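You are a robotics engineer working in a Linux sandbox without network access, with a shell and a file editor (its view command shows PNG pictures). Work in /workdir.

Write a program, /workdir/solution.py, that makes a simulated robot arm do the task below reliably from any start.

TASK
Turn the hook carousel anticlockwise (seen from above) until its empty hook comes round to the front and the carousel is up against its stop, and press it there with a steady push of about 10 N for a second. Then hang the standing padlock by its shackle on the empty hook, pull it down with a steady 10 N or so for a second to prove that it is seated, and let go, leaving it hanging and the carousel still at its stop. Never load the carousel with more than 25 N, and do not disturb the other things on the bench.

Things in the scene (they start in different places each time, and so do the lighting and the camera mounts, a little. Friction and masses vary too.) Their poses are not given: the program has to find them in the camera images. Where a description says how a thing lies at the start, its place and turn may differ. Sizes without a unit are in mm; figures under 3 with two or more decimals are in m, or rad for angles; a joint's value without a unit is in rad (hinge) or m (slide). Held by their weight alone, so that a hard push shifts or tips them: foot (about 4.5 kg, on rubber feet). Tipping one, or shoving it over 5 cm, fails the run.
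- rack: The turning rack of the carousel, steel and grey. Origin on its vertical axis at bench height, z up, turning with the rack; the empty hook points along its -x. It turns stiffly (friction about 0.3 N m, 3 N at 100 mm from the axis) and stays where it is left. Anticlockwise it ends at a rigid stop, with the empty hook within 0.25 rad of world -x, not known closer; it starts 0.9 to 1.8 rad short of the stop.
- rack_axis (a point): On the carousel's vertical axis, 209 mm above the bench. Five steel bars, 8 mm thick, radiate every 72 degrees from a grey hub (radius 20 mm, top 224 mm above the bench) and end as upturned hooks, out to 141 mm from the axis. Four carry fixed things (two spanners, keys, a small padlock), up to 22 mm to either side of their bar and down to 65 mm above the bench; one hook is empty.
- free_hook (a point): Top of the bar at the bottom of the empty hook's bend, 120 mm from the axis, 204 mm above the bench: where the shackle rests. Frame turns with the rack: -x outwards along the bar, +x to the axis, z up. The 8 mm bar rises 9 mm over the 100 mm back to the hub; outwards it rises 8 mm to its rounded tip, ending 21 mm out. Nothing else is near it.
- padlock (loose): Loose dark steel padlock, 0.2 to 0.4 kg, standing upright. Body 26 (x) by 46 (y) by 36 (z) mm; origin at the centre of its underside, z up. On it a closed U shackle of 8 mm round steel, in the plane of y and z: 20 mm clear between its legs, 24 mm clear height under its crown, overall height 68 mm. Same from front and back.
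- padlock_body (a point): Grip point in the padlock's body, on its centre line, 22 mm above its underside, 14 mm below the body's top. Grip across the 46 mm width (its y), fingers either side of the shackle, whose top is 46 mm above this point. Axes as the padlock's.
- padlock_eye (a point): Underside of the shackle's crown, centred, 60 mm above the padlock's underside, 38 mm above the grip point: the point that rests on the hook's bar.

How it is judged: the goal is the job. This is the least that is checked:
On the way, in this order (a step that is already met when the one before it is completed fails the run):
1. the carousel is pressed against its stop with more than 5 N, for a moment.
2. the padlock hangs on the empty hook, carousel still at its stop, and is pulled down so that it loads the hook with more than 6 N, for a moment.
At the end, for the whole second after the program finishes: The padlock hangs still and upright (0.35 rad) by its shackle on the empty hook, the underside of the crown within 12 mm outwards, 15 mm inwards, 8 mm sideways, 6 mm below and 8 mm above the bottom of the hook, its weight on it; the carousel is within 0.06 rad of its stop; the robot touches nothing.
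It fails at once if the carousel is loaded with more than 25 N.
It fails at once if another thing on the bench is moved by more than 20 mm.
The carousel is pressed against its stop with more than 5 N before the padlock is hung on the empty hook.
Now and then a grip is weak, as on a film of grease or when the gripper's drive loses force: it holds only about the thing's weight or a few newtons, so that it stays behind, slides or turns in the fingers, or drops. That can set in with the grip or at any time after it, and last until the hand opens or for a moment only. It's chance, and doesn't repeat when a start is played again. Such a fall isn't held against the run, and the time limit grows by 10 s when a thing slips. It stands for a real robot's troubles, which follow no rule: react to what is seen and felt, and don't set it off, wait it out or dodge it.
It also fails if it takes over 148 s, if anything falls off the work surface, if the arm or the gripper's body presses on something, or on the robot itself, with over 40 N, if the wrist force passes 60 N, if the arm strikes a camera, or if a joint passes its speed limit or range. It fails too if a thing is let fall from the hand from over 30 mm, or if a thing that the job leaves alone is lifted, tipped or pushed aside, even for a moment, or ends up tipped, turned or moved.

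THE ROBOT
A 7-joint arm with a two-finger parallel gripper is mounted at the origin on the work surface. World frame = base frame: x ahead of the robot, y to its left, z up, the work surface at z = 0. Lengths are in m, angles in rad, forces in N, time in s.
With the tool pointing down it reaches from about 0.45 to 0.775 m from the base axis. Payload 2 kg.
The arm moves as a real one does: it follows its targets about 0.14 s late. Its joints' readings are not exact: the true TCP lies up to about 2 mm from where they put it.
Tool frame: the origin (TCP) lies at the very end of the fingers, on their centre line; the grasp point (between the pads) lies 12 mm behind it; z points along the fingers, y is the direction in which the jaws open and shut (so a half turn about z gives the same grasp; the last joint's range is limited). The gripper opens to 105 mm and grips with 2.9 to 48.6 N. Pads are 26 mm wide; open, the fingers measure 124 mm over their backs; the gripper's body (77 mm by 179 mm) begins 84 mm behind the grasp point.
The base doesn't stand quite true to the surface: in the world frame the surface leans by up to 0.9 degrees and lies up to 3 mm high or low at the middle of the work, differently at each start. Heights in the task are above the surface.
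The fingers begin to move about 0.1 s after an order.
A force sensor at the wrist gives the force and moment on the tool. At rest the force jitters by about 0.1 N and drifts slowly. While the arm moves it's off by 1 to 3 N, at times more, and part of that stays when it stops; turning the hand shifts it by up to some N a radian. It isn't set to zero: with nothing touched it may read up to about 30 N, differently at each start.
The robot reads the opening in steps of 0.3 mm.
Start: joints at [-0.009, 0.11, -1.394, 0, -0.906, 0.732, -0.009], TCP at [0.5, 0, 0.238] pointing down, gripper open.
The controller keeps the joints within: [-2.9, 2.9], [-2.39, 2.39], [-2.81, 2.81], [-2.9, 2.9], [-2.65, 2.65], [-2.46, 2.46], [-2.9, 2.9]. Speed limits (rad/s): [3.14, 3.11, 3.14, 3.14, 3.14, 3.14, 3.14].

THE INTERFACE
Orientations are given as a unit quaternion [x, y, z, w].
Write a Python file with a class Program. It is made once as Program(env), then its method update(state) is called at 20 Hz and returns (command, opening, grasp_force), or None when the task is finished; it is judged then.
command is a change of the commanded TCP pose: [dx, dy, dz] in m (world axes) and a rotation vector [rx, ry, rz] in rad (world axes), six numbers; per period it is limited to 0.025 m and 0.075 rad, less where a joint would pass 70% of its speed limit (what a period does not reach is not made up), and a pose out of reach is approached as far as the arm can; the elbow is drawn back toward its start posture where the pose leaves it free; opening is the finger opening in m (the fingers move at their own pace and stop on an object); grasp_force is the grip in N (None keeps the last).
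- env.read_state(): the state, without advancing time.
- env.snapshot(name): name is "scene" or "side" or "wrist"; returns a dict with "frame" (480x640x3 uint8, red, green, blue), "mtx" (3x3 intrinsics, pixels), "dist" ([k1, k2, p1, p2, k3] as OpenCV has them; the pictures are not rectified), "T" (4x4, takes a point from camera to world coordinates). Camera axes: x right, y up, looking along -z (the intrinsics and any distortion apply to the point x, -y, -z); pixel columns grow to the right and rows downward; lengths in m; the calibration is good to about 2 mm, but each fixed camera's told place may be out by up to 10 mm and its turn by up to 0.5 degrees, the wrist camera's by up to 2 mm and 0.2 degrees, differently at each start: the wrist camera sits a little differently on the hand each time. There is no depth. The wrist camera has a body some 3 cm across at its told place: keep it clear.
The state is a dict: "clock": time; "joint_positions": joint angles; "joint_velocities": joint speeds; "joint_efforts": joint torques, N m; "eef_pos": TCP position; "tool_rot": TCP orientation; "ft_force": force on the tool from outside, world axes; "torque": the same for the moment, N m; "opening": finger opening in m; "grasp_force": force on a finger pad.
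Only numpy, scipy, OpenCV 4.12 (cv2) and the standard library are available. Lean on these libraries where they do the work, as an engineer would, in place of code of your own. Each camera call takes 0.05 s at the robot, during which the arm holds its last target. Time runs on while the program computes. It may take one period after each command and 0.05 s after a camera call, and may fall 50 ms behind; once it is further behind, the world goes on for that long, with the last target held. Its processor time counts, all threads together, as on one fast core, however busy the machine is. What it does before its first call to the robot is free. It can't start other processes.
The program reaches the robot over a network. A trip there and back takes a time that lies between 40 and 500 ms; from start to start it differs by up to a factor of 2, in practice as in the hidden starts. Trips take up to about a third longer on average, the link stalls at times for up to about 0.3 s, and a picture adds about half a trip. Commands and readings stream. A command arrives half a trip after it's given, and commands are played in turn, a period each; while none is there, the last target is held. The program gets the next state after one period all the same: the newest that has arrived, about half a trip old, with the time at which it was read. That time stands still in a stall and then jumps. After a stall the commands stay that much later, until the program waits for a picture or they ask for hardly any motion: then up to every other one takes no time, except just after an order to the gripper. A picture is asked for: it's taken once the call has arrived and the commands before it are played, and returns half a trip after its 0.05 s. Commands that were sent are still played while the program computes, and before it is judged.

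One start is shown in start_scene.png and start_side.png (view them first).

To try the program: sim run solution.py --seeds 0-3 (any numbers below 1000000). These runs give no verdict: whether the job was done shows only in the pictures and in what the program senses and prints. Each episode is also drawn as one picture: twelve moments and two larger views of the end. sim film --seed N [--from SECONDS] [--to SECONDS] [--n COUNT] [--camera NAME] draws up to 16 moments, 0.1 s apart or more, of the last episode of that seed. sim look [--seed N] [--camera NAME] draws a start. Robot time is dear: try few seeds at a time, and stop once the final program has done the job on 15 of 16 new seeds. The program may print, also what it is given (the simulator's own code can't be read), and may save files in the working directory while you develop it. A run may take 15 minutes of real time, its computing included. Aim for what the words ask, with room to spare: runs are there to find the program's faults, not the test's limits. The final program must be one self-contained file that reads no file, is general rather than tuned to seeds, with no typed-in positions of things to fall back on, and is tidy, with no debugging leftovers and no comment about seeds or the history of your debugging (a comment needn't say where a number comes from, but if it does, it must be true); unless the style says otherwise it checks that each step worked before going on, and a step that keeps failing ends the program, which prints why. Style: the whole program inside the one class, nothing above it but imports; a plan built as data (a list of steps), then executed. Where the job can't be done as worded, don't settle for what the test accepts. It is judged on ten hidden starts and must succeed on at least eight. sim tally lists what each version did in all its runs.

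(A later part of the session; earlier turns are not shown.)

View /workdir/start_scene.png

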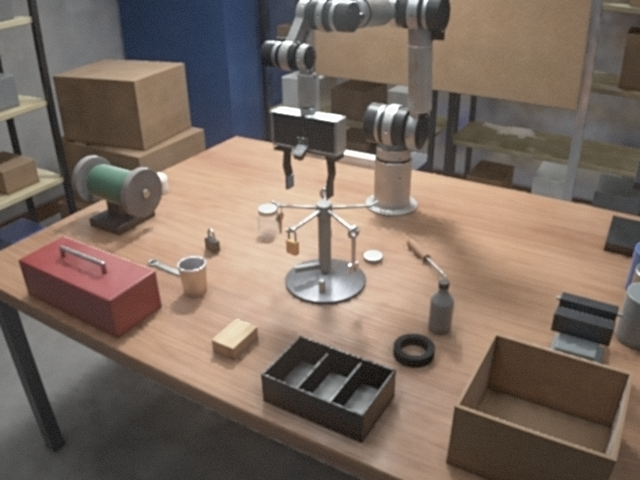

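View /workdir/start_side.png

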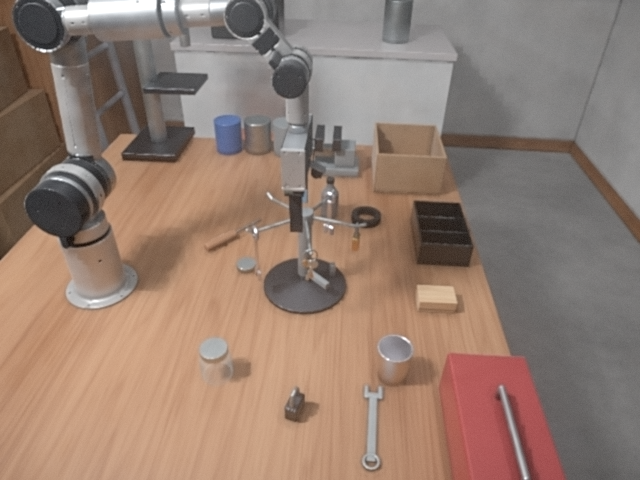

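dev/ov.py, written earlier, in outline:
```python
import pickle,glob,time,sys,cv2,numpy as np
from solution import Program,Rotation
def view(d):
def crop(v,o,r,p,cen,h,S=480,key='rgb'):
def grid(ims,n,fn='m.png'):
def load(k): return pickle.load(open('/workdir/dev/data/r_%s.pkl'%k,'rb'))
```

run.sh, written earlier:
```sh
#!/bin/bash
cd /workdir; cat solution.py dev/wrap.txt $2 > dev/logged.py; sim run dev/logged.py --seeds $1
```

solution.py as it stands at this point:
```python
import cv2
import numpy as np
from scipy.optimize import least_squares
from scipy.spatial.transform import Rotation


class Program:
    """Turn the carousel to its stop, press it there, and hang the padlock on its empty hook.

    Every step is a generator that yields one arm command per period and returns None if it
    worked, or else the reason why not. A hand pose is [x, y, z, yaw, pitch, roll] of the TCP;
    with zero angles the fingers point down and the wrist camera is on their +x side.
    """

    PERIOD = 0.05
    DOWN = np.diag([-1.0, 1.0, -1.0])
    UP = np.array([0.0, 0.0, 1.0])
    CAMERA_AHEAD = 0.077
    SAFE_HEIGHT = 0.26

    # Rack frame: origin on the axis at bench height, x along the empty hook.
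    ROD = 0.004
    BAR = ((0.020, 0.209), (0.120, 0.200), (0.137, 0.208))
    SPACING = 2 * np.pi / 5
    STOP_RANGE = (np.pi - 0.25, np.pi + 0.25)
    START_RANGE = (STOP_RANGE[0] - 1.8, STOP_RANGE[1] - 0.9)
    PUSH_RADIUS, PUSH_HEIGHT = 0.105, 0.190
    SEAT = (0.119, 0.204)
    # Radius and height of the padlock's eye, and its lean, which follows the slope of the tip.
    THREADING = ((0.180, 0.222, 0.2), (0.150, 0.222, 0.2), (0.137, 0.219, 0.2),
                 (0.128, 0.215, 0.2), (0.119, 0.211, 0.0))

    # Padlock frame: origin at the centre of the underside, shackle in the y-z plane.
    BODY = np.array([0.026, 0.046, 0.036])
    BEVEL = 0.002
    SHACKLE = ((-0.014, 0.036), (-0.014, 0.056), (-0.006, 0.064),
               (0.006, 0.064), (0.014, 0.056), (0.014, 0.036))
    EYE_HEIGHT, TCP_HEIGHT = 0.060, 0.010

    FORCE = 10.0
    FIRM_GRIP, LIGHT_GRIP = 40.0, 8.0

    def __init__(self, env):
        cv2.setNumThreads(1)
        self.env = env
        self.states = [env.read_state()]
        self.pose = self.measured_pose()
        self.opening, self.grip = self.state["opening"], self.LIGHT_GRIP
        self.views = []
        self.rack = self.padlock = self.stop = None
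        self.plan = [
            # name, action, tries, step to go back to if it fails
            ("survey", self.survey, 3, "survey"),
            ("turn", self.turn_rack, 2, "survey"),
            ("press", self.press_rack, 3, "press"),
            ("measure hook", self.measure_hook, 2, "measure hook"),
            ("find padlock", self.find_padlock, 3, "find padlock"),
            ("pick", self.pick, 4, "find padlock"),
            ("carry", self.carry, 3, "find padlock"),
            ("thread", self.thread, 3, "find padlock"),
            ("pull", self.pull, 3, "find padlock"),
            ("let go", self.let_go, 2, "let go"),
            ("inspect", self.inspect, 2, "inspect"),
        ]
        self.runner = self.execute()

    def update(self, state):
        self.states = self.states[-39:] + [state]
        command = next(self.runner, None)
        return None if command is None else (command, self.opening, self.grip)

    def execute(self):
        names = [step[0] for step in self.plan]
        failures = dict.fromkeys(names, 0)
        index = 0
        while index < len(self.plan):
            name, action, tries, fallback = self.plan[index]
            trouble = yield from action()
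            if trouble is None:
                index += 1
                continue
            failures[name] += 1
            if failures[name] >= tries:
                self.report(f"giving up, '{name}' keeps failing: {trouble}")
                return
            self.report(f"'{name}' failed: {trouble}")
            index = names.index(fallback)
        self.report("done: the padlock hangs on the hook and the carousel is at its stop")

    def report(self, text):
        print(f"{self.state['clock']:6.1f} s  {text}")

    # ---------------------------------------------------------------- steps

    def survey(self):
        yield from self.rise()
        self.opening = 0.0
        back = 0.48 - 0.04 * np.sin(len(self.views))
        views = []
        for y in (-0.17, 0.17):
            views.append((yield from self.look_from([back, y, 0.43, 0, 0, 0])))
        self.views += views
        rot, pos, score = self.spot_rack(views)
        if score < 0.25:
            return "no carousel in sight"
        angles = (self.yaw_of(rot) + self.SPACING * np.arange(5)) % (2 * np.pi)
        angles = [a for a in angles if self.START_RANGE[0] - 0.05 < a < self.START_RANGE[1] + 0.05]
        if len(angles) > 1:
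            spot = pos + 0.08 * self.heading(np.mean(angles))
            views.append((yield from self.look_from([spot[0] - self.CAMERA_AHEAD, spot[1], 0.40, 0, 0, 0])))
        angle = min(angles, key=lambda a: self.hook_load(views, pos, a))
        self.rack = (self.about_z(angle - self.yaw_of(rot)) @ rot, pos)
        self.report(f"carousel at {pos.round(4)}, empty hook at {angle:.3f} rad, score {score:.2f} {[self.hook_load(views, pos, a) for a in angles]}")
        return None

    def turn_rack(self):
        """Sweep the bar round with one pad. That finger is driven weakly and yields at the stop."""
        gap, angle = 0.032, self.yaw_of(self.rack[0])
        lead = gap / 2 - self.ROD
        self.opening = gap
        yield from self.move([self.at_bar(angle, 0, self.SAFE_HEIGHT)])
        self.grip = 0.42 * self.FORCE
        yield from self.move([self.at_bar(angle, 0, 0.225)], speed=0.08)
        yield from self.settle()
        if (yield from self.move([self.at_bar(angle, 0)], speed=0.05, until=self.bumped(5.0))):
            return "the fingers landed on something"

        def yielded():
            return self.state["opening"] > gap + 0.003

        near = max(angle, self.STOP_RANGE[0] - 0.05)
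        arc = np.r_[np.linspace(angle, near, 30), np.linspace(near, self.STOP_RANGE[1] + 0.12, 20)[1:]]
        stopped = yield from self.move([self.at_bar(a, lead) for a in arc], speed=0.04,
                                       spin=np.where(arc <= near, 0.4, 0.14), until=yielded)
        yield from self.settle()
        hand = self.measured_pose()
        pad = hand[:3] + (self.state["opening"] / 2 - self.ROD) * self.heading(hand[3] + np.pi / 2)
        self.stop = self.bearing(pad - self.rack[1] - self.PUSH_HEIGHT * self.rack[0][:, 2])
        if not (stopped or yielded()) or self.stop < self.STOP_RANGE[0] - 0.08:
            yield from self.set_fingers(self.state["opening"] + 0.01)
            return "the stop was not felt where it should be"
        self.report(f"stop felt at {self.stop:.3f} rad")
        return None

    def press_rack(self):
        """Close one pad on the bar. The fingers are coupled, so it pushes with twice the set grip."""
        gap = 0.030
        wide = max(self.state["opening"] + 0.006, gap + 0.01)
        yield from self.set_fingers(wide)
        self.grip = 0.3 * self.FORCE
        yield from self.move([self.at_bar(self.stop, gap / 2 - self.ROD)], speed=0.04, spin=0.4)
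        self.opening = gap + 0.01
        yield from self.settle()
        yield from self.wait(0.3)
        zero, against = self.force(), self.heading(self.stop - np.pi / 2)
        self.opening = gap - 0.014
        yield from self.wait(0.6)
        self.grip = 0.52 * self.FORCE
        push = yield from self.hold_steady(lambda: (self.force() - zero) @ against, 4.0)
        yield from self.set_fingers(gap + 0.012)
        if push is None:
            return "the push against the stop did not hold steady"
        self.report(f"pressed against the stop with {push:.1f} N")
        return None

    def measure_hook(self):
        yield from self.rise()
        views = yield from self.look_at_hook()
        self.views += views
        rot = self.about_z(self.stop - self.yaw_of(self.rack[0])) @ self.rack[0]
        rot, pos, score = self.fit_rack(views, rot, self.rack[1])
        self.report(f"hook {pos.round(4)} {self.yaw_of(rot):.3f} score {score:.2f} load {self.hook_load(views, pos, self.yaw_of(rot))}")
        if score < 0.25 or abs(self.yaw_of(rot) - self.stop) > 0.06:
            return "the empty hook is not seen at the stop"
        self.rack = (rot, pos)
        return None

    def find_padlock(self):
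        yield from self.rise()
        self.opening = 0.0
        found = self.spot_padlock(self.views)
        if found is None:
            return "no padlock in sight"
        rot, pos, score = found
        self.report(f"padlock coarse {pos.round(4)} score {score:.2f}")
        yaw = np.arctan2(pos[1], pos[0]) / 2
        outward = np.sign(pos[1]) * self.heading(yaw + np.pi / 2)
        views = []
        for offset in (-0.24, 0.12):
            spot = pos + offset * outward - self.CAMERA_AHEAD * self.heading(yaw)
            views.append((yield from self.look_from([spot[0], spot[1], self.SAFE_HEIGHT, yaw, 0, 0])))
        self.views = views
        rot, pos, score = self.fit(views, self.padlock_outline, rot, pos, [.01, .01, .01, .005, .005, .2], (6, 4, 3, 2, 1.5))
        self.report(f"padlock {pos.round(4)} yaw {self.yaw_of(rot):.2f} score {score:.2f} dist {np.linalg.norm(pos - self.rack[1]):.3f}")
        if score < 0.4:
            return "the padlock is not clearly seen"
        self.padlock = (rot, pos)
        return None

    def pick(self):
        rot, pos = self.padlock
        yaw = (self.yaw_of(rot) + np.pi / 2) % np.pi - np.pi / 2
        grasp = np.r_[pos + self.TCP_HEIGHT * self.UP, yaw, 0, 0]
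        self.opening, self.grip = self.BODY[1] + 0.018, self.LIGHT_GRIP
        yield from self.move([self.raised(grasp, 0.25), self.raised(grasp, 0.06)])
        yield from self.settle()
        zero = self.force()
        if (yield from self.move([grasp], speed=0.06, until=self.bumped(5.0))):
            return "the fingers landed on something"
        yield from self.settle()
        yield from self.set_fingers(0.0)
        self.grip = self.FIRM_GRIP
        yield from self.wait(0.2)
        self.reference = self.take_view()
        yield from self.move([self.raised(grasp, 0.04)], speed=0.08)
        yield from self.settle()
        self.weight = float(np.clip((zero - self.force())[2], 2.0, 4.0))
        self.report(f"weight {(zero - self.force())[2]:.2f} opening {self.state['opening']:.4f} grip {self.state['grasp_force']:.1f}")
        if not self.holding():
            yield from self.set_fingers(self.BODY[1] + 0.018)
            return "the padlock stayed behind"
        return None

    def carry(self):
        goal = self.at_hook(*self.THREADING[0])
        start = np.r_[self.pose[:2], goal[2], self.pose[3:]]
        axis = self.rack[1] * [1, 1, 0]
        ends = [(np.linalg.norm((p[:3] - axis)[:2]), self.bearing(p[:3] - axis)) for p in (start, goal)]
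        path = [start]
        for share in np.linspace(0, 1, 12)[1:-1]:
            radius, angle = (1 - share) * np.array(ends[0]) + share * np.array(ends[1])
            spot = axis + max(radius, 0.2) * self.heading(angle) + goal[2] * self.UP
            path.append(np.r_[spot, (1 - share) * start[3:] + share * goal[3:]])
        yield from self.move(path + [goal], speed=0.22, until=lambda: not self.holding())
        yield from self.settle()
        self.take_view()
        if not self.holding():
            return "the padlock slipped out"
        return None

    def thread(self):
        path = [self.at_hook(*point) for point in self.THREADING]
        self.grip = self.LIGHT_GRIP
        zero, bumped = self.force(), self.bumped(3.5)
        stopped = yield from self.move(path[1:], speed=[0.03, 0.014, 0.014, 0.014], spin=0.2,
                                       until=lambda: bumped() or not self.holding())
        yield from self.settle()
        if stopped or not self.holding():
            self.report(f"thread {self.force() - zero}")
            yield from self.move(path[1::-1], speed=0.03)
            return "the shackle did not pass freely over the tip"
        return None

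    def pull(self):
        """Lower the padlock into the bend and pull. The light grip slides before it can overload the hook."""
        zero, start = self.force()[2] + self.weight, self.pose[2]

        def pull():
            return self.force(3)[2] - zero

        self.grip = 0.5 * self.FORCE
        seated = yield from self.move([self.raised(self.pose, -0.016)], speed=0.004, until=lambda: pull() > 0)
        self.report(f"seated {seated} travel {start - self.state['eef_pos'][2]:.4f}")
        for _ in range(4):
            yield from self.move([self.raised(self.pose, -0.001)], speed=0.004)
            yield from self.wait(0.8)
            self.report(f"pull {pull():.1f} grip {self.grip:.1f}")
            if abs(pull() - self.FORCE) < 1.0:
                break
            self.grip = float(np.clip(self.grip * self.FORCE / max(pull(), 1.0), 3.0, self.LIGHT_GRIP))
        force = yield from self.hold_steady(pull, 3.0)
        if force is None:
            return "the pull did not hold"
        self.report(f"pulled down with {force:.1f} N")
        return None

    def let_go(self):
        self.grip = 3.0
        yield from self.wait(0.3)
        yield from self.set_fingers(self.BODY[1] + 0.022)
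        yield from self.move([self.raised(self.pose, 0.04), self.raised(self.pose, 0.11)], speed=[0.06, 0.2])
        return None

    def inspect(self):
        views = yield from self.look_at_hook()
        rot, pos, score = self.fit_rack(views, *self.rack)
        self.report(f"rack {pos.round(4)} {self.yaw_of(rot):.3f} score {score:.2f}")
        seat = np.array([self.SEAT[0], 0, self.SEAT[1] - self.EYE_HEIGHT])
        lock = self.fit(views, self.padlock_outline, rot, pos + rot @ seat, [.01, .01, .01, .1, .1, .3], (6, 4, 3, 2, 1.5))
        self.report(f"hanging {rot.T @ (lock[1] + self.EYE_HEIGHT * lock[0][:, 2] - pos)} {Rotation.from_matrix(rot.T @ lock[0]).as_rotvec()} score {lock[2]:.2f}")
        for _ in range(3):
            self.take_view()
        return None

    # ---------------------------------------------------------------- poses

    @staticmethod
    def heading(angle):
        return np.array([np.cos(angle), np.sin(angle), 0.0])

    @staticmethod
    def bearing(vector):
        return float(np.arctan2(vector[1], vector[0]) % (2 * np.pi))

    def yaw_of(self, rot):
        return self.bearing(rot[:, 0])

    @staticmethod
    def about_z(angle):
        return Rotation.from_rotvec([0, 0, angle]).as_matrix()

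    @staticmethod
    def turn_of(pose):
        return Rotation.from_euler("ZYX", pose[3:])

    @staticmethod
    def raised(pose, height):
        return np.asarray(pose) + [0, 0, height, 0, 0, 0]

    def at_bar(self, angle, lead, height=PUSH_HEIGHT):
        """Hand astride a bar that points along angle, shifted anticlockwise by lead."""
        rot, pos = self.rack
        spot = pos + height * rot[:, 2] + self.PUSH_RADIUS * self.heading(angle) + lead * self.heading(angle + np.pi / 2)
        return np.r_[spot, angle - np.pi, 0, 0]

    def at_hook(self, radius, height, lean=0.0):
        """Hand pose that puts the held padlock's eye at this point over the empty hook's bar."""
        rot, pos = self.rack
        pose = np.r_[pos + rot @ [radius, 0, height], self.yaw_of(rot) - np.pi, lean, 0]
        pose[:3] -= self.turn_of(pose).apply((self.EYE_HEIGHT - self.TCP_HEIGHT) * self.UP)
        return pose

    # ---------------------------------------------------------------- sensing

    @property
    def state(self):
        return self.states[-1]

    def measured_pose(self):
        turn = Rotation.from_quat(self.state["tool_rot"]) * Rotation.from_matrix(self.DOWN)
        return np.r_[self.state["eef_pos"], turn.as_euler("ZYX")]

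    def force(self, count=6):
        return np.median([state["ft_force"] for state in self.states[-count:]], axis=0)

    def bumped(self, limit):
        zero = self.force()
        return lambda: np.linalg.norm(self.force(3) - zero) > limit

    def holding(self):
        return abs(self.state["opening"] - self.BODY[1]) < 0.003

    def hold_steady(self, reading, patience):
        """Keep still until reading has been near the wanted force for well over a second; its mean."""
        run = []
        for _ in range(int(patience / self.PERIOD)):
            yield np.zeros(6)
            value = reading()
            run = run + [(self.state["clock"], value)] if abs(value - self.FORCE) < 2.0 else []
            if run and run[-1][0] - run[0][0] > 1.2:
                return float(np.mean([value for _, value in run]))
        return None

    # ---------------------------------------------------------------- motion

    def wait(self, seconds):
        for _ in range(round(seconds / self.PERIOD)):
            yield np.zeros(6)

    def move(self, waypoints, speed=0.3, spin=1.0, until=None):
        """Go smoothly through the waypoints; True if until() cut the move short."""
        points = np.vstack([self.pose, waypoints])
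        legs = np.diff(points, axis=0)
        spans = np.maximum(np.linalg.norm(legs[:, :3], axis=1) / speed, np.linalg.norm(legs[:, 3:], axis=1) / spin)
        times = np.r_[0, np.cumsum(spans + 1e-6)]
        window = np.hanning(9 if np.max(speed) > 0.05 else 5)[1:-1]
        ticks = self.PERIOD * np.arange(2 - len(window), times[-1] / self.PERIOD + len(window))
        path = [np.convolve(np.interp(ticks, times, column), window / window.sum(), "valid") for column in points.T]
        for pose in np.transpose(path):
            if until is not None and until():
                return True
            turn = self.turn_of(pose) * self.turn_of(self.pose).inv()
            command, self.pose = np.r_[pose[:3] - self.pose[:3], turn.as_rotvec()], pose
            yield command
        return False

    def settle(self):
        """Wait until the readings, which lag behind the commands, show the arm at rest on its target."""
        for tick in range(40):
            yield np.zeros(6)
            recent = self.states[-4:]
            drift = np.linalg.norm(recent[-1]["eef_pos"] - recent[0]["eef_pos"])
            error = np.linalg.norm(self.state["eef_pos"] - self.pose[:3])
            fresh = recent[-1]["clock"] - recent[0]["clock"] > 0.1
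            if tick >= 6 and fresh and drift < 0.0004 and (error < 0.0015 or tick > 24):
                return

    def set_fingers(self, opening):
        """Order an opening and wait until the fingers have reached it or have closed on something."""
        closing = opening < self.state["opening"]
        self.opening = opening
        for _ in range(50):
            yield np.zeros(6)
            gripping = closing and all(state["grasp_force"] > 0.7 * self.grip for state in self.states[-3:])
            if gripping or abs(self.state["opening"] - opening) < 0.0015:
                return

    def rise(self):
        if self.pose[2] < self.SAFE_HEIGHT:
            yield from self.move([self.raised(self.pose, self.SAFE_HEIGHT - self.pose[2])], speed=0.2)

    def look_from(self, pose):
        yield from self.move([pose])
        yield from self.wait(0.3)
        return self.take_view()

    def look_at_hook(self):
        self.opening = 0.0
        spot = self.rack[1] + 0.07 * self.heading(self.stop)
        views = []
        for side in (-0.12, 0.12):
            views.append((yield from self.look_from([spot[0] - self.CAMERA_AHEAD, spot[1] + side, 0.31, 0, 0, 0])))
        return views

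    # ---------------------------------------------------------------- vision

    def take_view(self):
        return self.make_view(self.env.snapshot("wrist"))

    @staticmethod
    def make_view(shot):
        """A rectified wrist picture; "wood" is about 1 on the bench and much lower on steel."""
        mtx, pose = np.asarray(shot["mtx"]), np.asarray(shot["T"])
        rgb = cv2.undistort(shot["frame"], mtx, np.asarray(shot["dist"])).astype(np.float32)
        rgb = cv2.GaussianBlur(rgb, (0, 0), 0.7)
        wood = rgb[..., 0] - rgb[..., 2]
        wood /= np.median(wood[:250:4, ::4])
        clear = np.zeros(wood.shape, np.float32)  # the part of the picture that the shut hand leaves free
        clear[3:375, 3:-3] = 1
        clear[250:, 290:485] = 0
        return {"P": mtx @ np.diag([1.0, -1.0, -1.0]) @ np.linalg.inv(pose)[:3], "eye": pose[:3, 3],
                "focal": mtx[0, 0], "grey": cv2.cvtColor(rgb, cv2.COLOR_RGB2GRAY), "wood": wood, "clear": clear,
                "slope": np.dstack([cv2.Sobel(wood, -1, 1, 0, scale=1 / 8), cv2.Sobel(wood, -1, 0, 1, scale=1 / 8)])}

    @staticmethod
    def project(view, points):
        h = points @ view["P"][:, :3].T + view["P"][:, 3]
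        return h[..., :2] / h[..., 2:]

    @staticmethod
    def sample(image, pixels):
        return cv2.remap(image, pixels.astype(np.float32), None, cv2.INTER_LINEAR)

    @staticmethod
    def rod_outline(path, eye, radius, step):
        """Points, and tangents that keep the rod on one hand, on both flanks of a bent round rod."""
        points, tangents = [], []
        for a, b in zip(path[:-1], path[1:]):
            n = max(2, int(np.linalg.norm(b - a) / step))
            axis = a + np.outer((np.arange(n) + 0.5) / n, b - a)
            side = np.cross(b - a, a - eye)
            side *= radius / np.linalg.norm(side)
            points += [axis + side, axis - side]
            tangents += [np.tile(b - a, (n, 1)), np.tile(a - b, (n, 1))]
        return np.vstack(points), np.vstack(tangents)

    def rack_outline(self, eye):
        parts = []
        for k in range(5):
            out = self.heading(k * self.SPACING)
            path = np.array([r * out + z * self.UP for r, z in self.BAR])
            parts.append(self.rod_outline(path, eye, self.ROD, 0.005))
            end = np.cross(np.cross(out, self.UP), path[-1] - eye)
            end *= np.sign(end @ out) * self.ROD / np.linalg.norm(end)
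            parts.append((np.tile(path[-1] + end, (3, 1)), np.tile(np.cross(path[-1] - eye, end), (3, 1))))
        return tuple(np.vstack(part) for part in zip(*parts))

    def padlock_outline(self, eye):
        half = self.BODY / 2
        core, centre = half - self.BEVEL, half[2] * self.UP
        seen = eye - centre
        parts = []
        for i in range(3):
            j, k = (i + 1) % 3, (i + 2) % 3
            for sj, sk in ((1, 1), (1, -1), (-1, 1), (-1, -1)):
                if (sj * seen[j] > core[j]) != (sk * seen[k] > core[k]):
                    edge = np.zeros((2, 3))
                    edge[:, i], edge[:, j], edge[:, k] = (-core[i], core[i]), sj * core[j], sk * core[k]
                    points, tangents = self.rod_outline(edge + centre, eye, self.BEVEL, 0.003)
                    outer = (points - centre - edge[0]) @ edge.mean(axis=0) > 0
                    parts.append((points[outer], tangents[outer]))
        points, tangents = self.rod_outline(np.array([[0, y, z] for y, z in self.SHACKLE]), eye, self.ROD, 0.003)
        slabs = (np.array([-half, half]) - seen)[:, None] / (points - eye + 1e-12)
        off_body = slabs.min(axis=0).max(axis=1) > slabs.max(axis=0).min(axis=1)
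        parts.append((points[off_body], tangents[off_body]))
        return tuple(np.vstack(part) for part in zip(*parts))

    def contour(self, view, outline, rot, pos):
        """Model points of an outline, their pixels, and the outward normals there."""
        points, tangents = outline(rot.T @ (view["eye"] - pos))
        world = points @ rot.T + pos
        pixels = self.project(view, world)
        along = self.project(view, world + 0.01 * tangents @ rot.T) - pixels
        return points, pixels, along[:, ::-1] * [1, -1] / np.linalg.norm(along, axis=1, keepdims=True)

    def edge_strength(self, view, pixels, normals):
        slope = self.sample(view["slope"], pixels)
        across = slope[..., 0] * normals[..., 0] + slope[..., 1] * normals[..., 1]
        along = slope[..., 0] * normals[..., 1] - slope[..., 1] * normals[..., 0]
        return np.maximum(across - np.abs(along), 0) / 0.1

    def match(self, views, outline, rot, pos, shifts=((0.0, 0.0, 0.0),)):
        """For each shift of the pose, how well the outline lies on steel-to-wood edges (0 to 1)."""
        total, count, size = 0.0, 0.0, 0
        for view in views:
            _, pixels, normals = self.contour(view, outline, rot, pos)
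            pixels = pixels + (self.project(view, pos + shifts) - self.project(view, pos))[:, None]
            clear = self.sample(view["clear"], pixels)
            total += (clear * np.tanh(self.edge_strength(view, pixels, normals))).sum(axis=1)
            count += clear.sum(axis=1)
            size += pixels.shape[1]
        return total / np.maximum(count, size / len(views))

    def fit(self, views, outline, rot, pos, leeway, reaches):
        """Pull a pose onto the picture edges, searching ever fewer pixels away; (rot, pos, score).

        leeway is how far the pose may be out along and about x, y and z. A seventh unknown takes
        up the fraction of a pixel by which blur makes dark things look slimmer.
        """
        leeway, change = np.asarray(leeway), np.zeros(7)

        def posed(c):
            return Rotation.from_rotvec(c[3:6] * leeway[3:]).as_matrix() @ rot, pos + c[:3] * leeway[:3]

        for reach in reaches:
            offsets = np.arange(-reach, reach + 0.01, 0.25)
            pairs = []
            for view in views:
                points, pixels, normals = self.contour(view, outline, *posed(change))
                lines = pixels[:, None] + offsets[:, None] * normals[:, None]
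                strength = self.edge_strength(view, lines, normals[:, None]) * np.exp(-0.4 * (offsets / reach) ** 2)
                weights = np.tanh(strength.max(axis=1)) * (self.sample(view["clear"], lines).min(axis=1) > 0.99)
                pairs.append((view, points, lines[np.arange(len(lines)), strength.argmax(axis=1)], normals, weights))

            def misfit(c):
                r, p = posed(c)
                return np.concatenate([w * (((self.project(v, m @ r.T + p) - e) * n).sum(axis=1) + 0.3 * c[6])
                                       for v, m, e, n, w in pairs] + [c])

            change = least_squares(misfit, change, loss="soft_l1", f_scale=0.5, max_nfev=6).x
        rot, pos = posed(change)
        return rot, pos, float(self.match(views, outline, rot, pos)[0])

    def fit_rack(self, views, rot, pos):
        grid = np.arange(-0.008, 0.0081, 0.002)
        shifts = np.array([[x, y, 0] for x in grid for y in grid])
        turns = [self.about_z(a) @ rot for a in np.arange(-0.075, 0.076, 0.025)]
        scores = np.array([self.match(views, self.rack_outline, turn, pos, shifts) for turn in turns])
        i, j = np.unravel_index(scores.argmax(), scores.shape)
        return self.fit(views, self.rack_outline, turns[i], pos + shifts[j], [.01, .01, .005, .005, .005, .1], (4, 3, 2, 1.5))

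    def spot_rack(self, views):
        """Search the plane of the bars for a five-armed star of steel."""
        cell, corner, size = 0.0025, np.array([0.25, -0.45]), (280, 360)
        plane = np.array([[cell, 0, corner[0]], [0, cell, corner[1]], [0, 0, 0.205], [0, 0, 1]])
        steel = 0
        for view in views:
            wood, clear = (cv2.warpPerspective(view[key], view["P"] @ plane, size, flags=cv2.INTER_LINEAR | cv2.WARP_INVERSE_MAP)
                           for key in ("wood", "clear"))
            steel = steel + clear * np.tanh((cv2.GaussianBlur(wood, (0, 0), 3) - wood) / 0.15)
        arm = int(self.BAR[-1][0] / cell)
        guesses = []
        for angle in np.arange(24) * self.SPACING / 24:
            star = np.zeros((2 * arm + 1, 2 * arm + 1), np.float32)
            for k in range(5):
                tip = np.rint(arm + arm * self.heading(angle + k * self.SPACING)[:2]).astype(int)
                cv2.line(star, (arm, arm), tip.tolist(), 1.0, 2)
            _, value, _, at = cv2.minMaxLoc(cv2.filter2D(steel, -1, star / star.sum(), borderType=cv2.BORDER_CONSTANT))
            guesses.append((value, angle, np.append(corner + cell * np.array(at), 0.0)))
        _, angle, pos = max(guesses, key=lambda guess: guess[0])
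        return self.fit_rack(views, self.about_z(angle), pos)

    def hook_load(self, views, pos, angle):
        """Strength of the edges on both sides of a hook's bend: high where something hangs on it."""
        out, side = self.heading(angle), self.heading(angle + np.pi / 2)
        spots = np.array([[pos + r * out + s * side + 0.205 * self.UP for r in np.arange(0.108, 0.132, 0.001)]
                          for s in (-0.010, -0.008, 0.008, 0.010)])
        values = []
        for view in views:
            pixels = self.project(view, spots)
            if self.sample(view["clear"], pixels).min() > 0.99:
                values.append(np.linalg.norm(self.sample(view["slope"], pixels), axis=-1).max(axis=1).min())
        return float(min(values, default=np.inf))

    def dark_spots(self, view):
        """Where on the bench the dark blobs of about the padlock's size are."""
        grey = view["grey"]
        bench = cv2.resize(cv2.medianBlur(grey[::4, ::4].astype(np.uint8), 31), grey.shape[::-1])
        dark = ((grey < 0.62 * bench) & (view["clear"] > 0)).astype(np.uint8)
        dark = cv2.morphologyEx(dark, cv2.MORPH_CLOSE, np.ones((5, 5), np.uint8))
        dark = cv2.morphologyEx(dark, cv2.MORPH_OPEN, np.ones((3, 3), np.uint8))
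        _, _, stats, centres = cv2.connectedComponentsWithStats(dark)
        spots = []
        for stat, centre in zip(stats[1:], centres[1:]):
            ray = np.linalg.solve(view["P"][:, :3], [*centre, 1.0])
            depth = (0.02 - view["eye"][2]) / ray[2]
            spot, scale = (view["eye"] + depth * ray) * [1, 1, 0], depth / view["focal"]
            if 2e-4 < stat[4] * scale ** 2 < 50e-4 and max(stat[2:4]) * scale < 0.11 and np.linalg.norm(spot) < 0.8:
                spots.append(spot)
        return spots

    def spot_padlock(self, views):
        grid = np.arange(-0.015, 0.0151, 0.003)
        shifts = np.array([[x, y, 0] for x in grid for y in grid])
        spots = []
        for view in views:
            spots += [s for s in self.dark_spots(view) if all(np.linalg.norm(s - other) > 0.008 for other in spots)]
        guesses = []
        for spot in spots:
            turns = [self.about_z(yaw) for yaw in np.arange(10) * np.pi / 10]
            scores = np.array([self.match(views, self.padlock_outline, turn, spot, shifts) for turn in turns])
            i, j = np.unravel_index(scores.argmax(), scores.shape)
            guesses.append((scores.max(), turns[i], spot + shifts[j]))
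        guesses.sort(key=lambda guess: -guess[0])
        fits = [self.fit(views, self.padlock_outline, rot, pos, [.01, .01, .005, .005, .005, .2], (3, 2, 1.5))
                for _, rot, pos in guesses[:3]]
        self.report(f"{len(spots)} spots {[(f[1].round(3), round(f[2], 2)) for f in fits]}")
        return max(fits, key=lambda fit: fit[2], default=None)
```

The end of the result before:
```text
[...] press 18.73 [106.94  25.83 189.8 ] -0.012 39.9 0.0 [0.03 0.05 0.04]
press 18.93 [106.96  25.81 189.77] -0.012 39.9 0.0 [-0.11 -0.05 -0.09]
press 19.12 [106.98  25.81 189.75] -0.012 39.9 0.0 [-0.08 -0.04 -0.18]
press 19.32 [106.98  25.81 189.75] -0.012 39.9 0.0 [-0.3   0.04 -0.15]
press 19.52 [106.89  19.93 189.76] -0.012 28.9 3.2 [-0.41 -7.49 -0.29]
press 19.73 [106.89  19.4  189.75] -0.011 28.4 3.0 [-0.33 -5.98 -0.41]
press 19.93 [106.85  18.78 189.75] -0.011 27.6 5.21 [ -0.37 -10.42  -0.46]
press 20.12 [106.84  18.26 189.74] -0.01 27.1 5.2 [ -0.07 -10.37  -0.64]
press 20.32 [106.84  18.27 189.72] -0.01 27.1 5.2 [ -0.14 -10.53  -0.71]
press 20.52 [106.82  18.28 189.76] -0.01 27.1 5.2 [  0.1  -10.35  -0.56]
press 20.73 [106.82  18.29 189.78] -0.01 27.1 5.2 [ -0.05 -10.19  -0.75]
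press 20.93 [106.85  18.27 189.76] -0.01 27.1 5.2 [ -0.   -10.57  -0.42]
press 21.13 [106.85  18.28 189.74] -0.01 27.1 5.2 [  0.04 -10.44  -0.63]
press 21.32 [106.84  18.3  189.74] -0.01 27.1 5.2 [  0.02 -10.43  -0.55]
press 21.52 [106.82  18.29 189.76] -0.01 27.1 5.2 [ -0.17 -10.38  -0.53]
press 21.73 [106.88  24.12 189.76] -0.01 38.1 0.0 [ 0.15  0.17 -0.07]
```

```bash
cd /workdir/dev; cat > t8.py <<'E'
from ov import *
ims=[]
for k in sys.argv[1:]:
    sh,log,notes=load(k)
    r,c=note(notes,'find padlock')[2]
    vs=[view(d) for t,d,s in sh if t=='measure hook'][:2]
    r,c,s=V.fit(vs,V.rack_outline,V.about_z(V.yaw_of(r)),c,[.01,.01,.01,.001,.001,.1],(14,9,5,3,2,1.5))
    for v in [view(d) for t,d,s in sh if t=='survey'][:2]+vs:
        pl=np.array([[0,-.0005,c[0]+.12],[-.0005,0,c[1]+.12],[0,0,c[2]+.012],[0,0,1]])
        im=cv2.warpPerspective(v['rgb'][...,::-1].copy(),v['P']@pl,(480,480),flags=cv2.INTER_CUBIC|cv2.WARP_INVERSE_MAP)
        for q in range(0,480,40): cv2.line(im,(q,0),(q,480),(0,255,0)); cv2.line(im,(0,q),(480,q),(0,255,0))
        ims.append(im)
grid(ims,4)
E
python3 t8.py 136187 9841
```

View /workdir/dev/m.png

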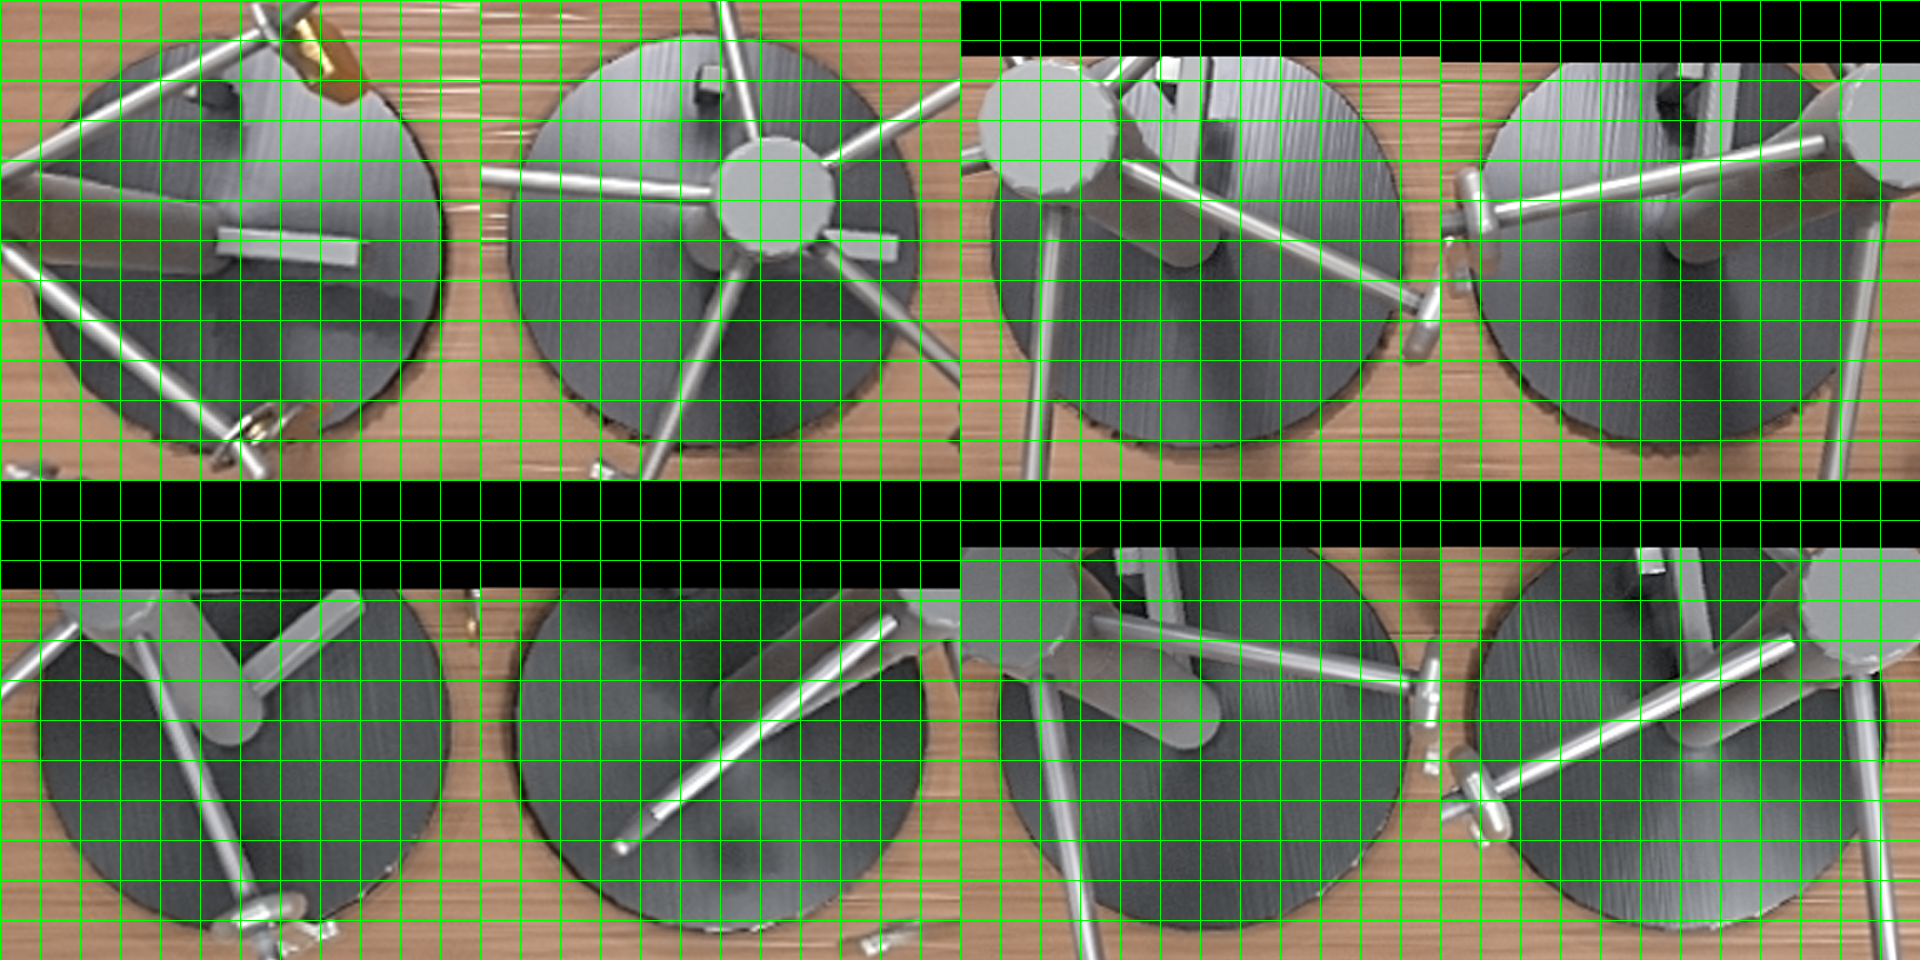

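```bash
cd /workdir/dev; cat > t9.py <<'E'
from ov import *
np.set_printoptions(precision=2)
for k in sys.argv[1:]:
    sh,log,notes=load(k)
    r,c=note(notes,'find padlock')[2]; R,p=note(notes,'pick')[3]
    print('used hook',1e3*(c+r@[.12,0,.204]),'lock',1e3*p)
    vs=[view(d) for t,d,s in sh if t=='measure hook'][:2]
    r,c,s=V.fit(vs,V.rack_outline,V.about_z(V.yaw_of(r)),c,[.01,.01,.01,.001,.001,.1],(14,9,5,3,2,1.5))
    R,p,s=V.fit([view(d) for t,d,s in sh if t=='find padlock'][:2],V.padlock_outline,R,p,[.01,.01,.01,.005,.005,.1],(5,3,2,1.5))
    g=[l for l in log if l[2]=='pick' and l[0]['grasp_force']>5][0][0]
    print(k,'hook',1e3*(c+r@[.12,0,.204]),'lock',1e3*p,'tcp in lock',1e3*R.T@(g['eef_pos']-p))
    Hg=Rotation.from_quat(g['tool_rot']); eye=Hg.inv().apply(p+.06*R[:,2]-g['eef_pos'])
    L=[l for l in log if l[2] in('thread','pull')]; f0=L[0][0]['ft_force']
    for l in L[30:135:5]:
        s=l[0]; print(l[2],round(s['clock'],2),1e3*r.T@(s['eef_pos']+Rotation.from_quat(s['tool_rot']).apply(eye)-c),r.T@(s['ft_force']-f0))
E
python3 t9.py 136187 9841 253618
```

```text
used hook [480.53 138.93 200.71] lock [417.47 308.     7.25]
136187 hook [478.06 142.42 207.6 ] lock [417.38 308.09   7.38] tcp in lock [-0.75 -0.04 10.63]
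thread 46.87 [151.39   3.59 215.13] [-0.07 -0.22  0.12]
thread 47.12 [146.11   3.6  214.68] [0.26 0.08 0.14]
thread 47.37 [142.71   3.54 214.03] [0.31 0.04 0.66]
thread 47.62 [139.68   3.41 213.33] [ 1.69 -0.74  1.81]
thread 47.86 [136.57   3.34 212.6 ] [ 3.   -0.51  3.9 ]
thread 48.12 [132.88   3.37 211.46] [ 3.81 -1.02  4.2 ]
thread 48.37 [129.82   3.68 209.43] [ 3.79 -0.35  1.66]
thread 48.6 [128.03   3.67 208.79] [ 3.71 -0.03  0.82]
thread 48.86 [127.92   3.61 208.9 ] [ 3.65 -0.07  0.29]
thread 49.11 [127.88   3.61 208.92] [ 4.12  0.06 -0.11]
thread 49.37 [127.81   3.59 209.31] [ 2.56 -0.48 -0.14]
thread 49.62 [133.51   5.45 212.42] [ 0.37 -0.26 -0.14]
thread 49.86 [142.83   4.86 214.21] [-0.52  0.1  -0.27]
thread 50.12 [151.07   4.6  215.17] [0.08 0.23 0.2 ]
thread 50.37 [159.     3.94 215.12] [-0.09 -0.06  0.15]
used hook [570.81 -50.64 205.36] lock [ 390.11 -244.98    3.32]
9841 hook [577.48 -49.8  204.92] lock [ 390.38 -245.14    3.37] tcp in lock [ 0.08 -0.37 10.72]
thread 54.88 [156.25  -0.54 222.05] [0.31 0.06 0.33]
thread 55.12 [152.84  -0.47 221.45] [0.4  0.07 0.1 ]
thread 55.38 [149.32  -0.37 220.63] [ 0.59  0.29 -0.01]
thread 55.63 [145.91  -0.31 219.84] [ 0.52  0.26 -0.02]
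thread 55.88 [142.56  -0.26 218.84] [ 0.41 -0.05 -0.03]
thread 56.13 [139.3   -0.59 217.41] [0.43 0.56 0.08]
thread 56.38 [136.23  -0.49 216.06] [0.46 0.19 0.16]
thread 56.63 [131.89  -1.   214.29] [-0.17  0.24  0.09]
thread 56.88 [131.24  -3.21 214.27] [ 0.33  0.49 -0.12]
thread 57.12 [130.3   -1.27 213.87] [0.1  0.25 0.04]
thread 57.38 [128.86  -0.49 213.05] [ 0.06  0.18 -0.09]
thread 57.63 [127.23  -0.4  212.29] [ 0.16  0.01 -0.16]
thread 57.88 [125.96  -0.43 211.54] [0.32 0.36 0.04]
thread 58.12 [125.42  -0.4  211.41] [ 0.39  0.   -0.34]
pull 58.38 [125.29  -0.35 211.42] [ 0.54  0.26 -0.08]
pull 58.63 [125.18  -0.32 211.43] [ 0.67  0.23 -0.11]
pull 58.88 [125.37  -0.38 210.74] [ 0.4   0.09 -0.3 ]
pull 59.12 [125.4   -0.42 210.13] [ 0.37  0.42 -0.34]
pull 59.38 [125.45  -0.42 209.55] [0.07 0.27 0.57]
pull 59.63 [125.01  -0.29 209.09] [-0.19  0.11  2.01]
pull 59.88 [124.23  -0.1  207.88] [-1.12  0.56  7.35]
used hook [394.87  73.78 202.64] lock [ 521.69 -291.89    4.33]
253618 hook [393.99  74.72 205.6 ] lock [ 521.74 -292.08    3.43] tcp in lock [ 0.11 -0.51 11.56]
thread 45.45 [149.59  -0.75 217.7 ] [-0.39 -0.09  0.04]
thread 45.69 [146.02  -0.07 217.11] [0.06 0.07 0.21]
thread 45.96 [142.35   0.07 216.27] [-0.26  0.28 -0.07]
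thread 46.2 [139.06   0.09 215.53] [ 0.1   0.16 -0.35]
thread 46.45 [135.65   0.14 214.6 ] [ 0.06  0.03 -0.09]
thread 46.69 [132.6    0.14 213.23] [ 0.06  0.07 -0.1 ]
thread 46.94 [129.37   0.18 211.85] [-0.18  0.34 -0.14]
thread 47.2 [125.12   0.1  211.18] [-0.75  0.16 -0.19]
thread 47.45 [124.73   0.26 210.39] [-0.09  0.15  0.11]
thread 47.7 [123.35   1.27 209.69] [ 0.29 -0.07  0.01]
thread 47.95 [121.71   1.77 208.86] [-0.36  0.18  0.14]
thread 48.2 [120.12   1.13 208.02] [ 0.14  0.12 -0.  ]
thread 48.45 [118.71   0.69 207.27] [ 0.16  0.09 -0.24]
thread 48.71 [118.15   0.63 207.08] [0.16 0.13 0.11]
pull 48.95 [118.07   0.66 207.06] [ 0.13  0.1  -0.08]
pull 49.2 [118.08   0.65 206.97] [ 0.19 -0.03  0.01]
pull 49.45 [118.17   0.65 206.35] [-0.02 -0.11  0.64]
pull 49.7 [117.88   0.66 205.96] [ 0.93 -0.17  5.17]
pull 49.95 [117.46   0.64 205.56] [ 1.34  0.22 10.45]
pull 50.19 [117.02   0.62 205.29] [ 1.42  0.33 12.12]
pull 50.45 [116.71   0.62 204.89] [ 1.12  0.42 14.16]
```

```bash
cd /workdir; python3 - <<'E'
s=open('solution.py').read()
i=s.index("    def fit_rack"); j=s.index("    def spot_rack")
s=s[:i]+'''    def fit_rack(self, views, angle, pos):
        return self.fit(views, self.rack_outline, self.about_z(angle), pos, [.01, .01, .01, .002, .002, .1], (12, 8, 5, 3, 2, 1.5))

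'''+s[j:]
s=s.replace("self.fit_rack(views, self.about_z(angle), pos)","self.fit_rack(views, angle, pos)")
s=s.replace("""        rot = self.about_z(self.stop - self.yaw_of(self.rack[0])) @ self.rack[0]
        rot, pos, score = self.fit_rack(views, rot, self.rack[1])""","        rot, pos, score = self.fit_rack(views, self.stop, self.rack[1])")
s=s.replace("self.fit_rack(views, *self.rack)","self.fit_rack(views, self.stop, self.rack[1])")
s=s.replace("self.rack = (self.about_z(angle - self.yaw_of(rot)) @ rot, pos)","self.rack = (rot @ self.about_z(angle - self.yaw_of(rot)), pos)")
s=s.replace("0.105, 0.190","0.100, 0.190").replace("0.42 * self.FORCE","0.36 * self.FORCE").replace("0.52 * self.FORCE","0.5 * self.FORCE")
s=s.replace("""((0.180, 0.222, 0.2), (0.150, 0.222, 0.2), (0.137, 0.219, 0.2),
                 (0.128, 0.215, 0.2), (0.119, 0.211, 0.0))""","""((0.180, 0.223, 0.2), (0.150, 0.223, 0.2), (0.137, 0.220, 0.2),
                 (0.128, 0.216, 0.2), (0.119, 0.212, 0.0))""")
s=s.replace("""        self.report(f"seated {seated} travel {start - self.state['eef_pos'][2]:.4f}")""","""        self.report(f"seated {seated} travel {start - self.state['eef_pos'][2]:.4f}")""")
s=s.replace('("carry", self.carry, 3,','("carry", self.carry, 1,').replace('("thread", self.thread, 3,','("thread", self.thread, 1,').replace('("pull", self.pull, 3,','("pull", self.pull, 1,')
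open('solution.py','w').write(s)
E
dev/run.sh 10-17 | grep -v -e drawn -e spots -e printed -e coarse
```

```text
seed 10: ran (66.69 s, 1.01 s of it while the program computed)
  peaks (forces smoothed over 0.04 s; joint_speed as a share of its limit): {'wrist_N': 10.4, 'joint_speed': 0.28}
    /workdir/dev/data/r_163340.pkl
       4.2 s  carousel at [ 6.34e-01 -4.88e-02  6.00e-04], empty hook at 1.633 rad, score 0.48 [0.0027403247077018023]
      16.2 s  stop felt at 2.978 rad
      22.3 s  pressed against the stop with 10.0 N
      26.3 s  hook [ 0.6348 -0.049   0.001 ] 2.970 score 0.46 load 0.0055898139253258705
      31.6 s  padlock [0.4594 0.3954 0.0047] yaw 2.83 score 0.54 dist 0.478
      41.0 s  weight 3.43 opening 0.0468 grip 39.3
      53.5 s  seated True travel 0.0061
      54.7 s  pull 9.5 grip 5.0
      56.0 s  pulled down with 9.6 N
      61.9 s  rack [ 0.6348 -0.0491  0.0009] 2.969 score 0.40
      61.9 s  hanging [ 0.11817155 -0.00144722  0.20435043] [ 0.0463169   0.01351302 -0.00179642] score 0.54
      61.9 s  done: the padlock hangs on the hook and the carousel is at its stop
seed 11: ran (66.89 s, 1.53 s of it while the program computed)
  peaks (forces smoothed over 0.04 s; joint_speed as a share of its limit): {'wrist_N': 10.81, 'joint_speed': 0.35}
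    /workdir/dev/data/r_380532.pkl
       5.6 s  carousel at [ 0.5564  0.1061 -0.0026], empty hook at 1.240 rad, score 0.51 [0.004797383211553097, 0.13704799115657806]
      17.5 s  stop felt at 2.884 rad
      23.1 s  pressed against the stop with 9.8 N
      26.9 s  hook [ 0.5566  0.1015 -0.0023] 2.933 score 0.47 load 0.0038759547751396894
      33.5 s  padlock [ 0.4374 -0.4559 -0.    ] yaw 2.45 score 0.62 dist 0.570
      41.9 s  weight 2.58 opening 0.0458 grip 40.0
      55.1 s  seated True travel 0.0069
      56.3 s  pull 9.3 grip 5.0
      57.6 s  pulled down with 9.5 N
      63.1 s  rack [ 0.5565  0.1023 -0.0023] 2.935 score 0.40
      63.1 s  hanging [ 0.11818344 -0.00022881  0.2032342 ] [-0.01690306  0.01698421 -0.00665789] score 0.63
      63.1 s  done: the padlock hangs on the hook and the carousel is at its stop
seed 12: ran (80.28 s, 1.5 s of it while the program computed)
  peaks (forces smoothed over 0.04 s; joint_speed as a share of its limit): {'wrist_N': 10.54, 'joint_speed': 0.32}
    /workdir/dev/data/r_198780.pkl
       4.2 s  carousel at [ 0.5305 -0.0226  0.0048], empty hook at 1.497 rad, score 0.55 [0.009850338101387024]
      16.5 s  stop felt at 2.982 rad
      22.4 s  pressed against the stop with 10.2 N
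      26.3 s  hook [ 0.5306 -0.0238  0.0038] 2.982 score 0.44 load 0.0076370262540876865
      31.6 s  padlock [0.4493 0.3641 0.0011] yaw 0.04 score 0.70 dist 0.396
      40.3 s  weight -1.27 opening 0.0343 grip 5.3
      41.2 s  'pick' failed: the padlock stayed behind
      46.7 s  padlock [0.4479 0.3645 0.0009] yaw 0.09 score 0.70 dist 0.397
      55.3 s  weight 2.77 opening 0.0458 grip 39.8
      67.6 s  seated True travel 0.0071
      68.8 s  pull 9.6 grip 5.0
      70.1 s  pulled down with 9.9 N
      75.8 s  rack [ 0.5305 -0.0231  0.0039] 2.983 score 0.39
      75.8 s  hanging [ 0.1184282  -0.00029859  0.20294458] [ 0.02078693  0.01478787 -0.00577781] score 0.58
      75.8 s  done: the padlock hangs on the hook and the carousel is at its stop
seed 13: ran (78.96 s, 1.22 s of it while the program computed)
  peaks (forces smoothed over 0.04 s; joint_speed as a share of its limit): {'wrist_N': 12.45, 'joint_speed': 0.35}
    /workdir/dev/data/r_122040.pkl
       4.2 s  carousel at [ 0.6073 -0.0471  0.0019], empty hook at 1.295 rad, score 0.49 [0.01604866050183773]
      17.4 s  stop felt at 3.004 rad
      23.3 s  pressed against the stop with 10.0 N
      27.2 s  hook [ 0.6075 -0.0467  0.0022] 3.025 score 0.46 load 0.006334380712360144
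      32.8 s  padlock [ 0.3523  0.113  -0.0106] yaw 2.51 score 0.37 dist 0.301
      32.8 s  'find padlock' failed: the padlock is not clearly seen
      37.8 s  padlock [ 0.5173 -0.0355  0.0019] yaw 6.17 score 0.31 dist 0.091
      37.8 s  'find padlock' failed: the padlock is not clearly seen
      43.3 s  padlock [0.5877 0.3491 0.0016] yaw 1.81 score 0.51 dist 0.396
      53.6 s  weight 3.11 opening 0.0458 grip 40.0
      66.3 s  seated True travel 0.0064
      67.5 s  pull 10.4 grip 5.0
      68.8 s  pulled down with 10.4 N
      74.5 s  rack [ 0.6075 -0.0467  0.0022] 3.025 score 0.40
      74.5 s  hanging [1.18508603e-01 1.85388883e-04 2.04156949e-01] [-0.02591665 -0.00262527 -0.00768284] score 0.57
      74.5 s  done: the padlock hangs on the hook and the carousel is at its stop
seed 14: ran (63.74 s, 1.15 s of it while the program computed)
  peaks (forces smoothed over 0.04 s; joint_speed as a share of its limit): {'wrist_N': 10.64, 'joint_speed': 0.34}
    /workdir/dev/data/r_314370.pkl
       4.1 s  carousel at [ 0.5311 -0.0825  0.0027], empty hook at 2.101 rad, score 0.50 [0.01830863021314144]
      16.4 s  stop felt at 3.318 rad
      21.7 s  pressed against the stop with 10.0 N
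      25.5 s  hook [ 0.531  -0.0826  0.0018] 3.325 score 0.47 load 0.013082832098007202
      30.6 s  padlock [ 0.5909 -0.2727  0.0023] yaw 1.28 score 0.53 dist 0.199
      40.1 s  weight 3.42 opening 0.0461 grip 39.8
      52.1 s  seated True travel 0.0084
      53.3 s  pull 9.7 grip 5.0
      54.5 s  pulled down with 10.0 N
      60.0 s  rack [ 0.5311 -0.0826  0.0018] 3.325 score 0.42
      60.0 s  hanging [0.11883009 0.00025139 0.20376654] [-0.01470312  0.01361544 -0.01111023] score 0.57
      60.0 s  done: the padlock hangs on the hook and the carousel is at its stop
seed 15: ran (60.67 s, 1.41 s of it while the program computed)
  peaks (forces smoothed over 0.04 s; joint_speed as a share of its limit): {'wrist_N': 9.95, 'joint_speed': 0.39}
    /workdir/dev/data/r_111627.pkl
       4.0 s  carousel at [5.005e-01 7.090e-02 5.000e-04], empty hook at 1.631 rad, score 0.51 [0.01931319385766983]
      14.9 s  stop felt at 2.930 rad
      20.2 s  pressed against the stop with 8.5 N
      23.9 s  hook [ 5.011e-01  6.840e-02 -2.000e-04] 2.943 score 0.46 load 0.005248710513114929
      29.6 s  padlock [ 0.4666 -0.3491 -0.0037] yaw 2.46 score 0.51 dist 0.419
      37.5 s  weight 3.87 opening 0.0458 grip 39.9
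      49.4 s  seated True travel 0.0053
      50.6 s  pull 9.1 grip 5.0
      51.9 s  pulled down with 9.4 N
      57.2 s  rack [ 5.011e-01  6.830e-02 -1.000e-04] 2.941 score 0.40
      57.2 s  hanging [ 0.11836545 -0.00093368  0.20371422] [0.01781377 0.00933978 0.01976546] score 0.48
      57.2 s  done: the padlock hangs on the hook and the carousel is at its stop
seed 16: ran (61.11 s, 1.11 s of it while the program computed)
  peaks (forces smoothed over 0.04 s; joint_speed as a share of its limit): {'wrist_N': 10.88, 'joint_speed': 0.43}
    /workdir/dev/data/r_278924.pkl
       4.1 s  carousel at [0.6234 0.0396 0.0048], empty hook at 1.828 rad, score 0.54 [0.015821967273950577]
      15.5 s  stop felt at 3.060 rad
      20.9 s  pressed against the stop with 9.9 N
      24.7 s  hook [0.6241 0.0383 0.005 ] 3.068 score 0.46 load 0.0050805420614778996
      30.0 s  padlock [0.4992 0.2472 0.0032] yaw 0.66 score 0.58 dist 0.243
      38.1 s  weight 3.30 opening 0.0458 grip 40.0
      49.0 s  seated True travel 0.0074
      50.3 s  pull 10.7 grip 5.0
      51.5 s  pulled down with 10.8 N
      57.1 s  rack [0.6241 0.0389 0.0049] 3.069 score 0.39
      57.1 s  hanging [ 0.1185677  -0.00075616  0.20385245] [ 0.02198557  0.01859283 -0.00728308] score 0.51
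      57.1 s  done: the padlock hangs on the hook and the carousel is at its stop
seed 17: ran (64.5 s, 1.18 s of it while the program computed)
  peaks (forces smoothed over 0.04 s; joint_speed as a share of its limit): {'wrist_N': 10.67, 'joint_speed': 0.43}
    /workdir/dev/data/r_637936.pkl
       4.1 s  carousel at [ 0.6198 -0.1174  0.003 ], empty hook at 1.467 rad, score 0.48 [0.005418000277131796]
      16.9 s  stop felt at 3.070 rad
      22.4 s  pressed against the stop with 9.9 N
      26.2 s  hook [ 0.6204 -0.1173  0.0017] 3.074 score 0.47 load 0.006898504216223955
      31.4 s  padlock [ 0.5295 -0.3613 -0.0011] yaw 1.22 score 0.56 dist 0.260
      41.0 s  weight 4.02 opening 0.0458 grip 40.0
      52.5 s  seated True travel 0.0070
      53.8 s  pull 10.4 grip 5.0
      55.0 s  pulled down with 10.4 N
      60.5 s  rack [ 0.6203 -0.1174  0.0017] 3.073 score 0.41
      60.5 s  hanging [ 1.18717261e-01 -1.99177851e-04  2.03448085e-01] [0.0028686  0.02668659 0.00228702] score 0.59
      60.5 s  done: the padlock hangs on the hook and the carousel is at its stop
8 run
```

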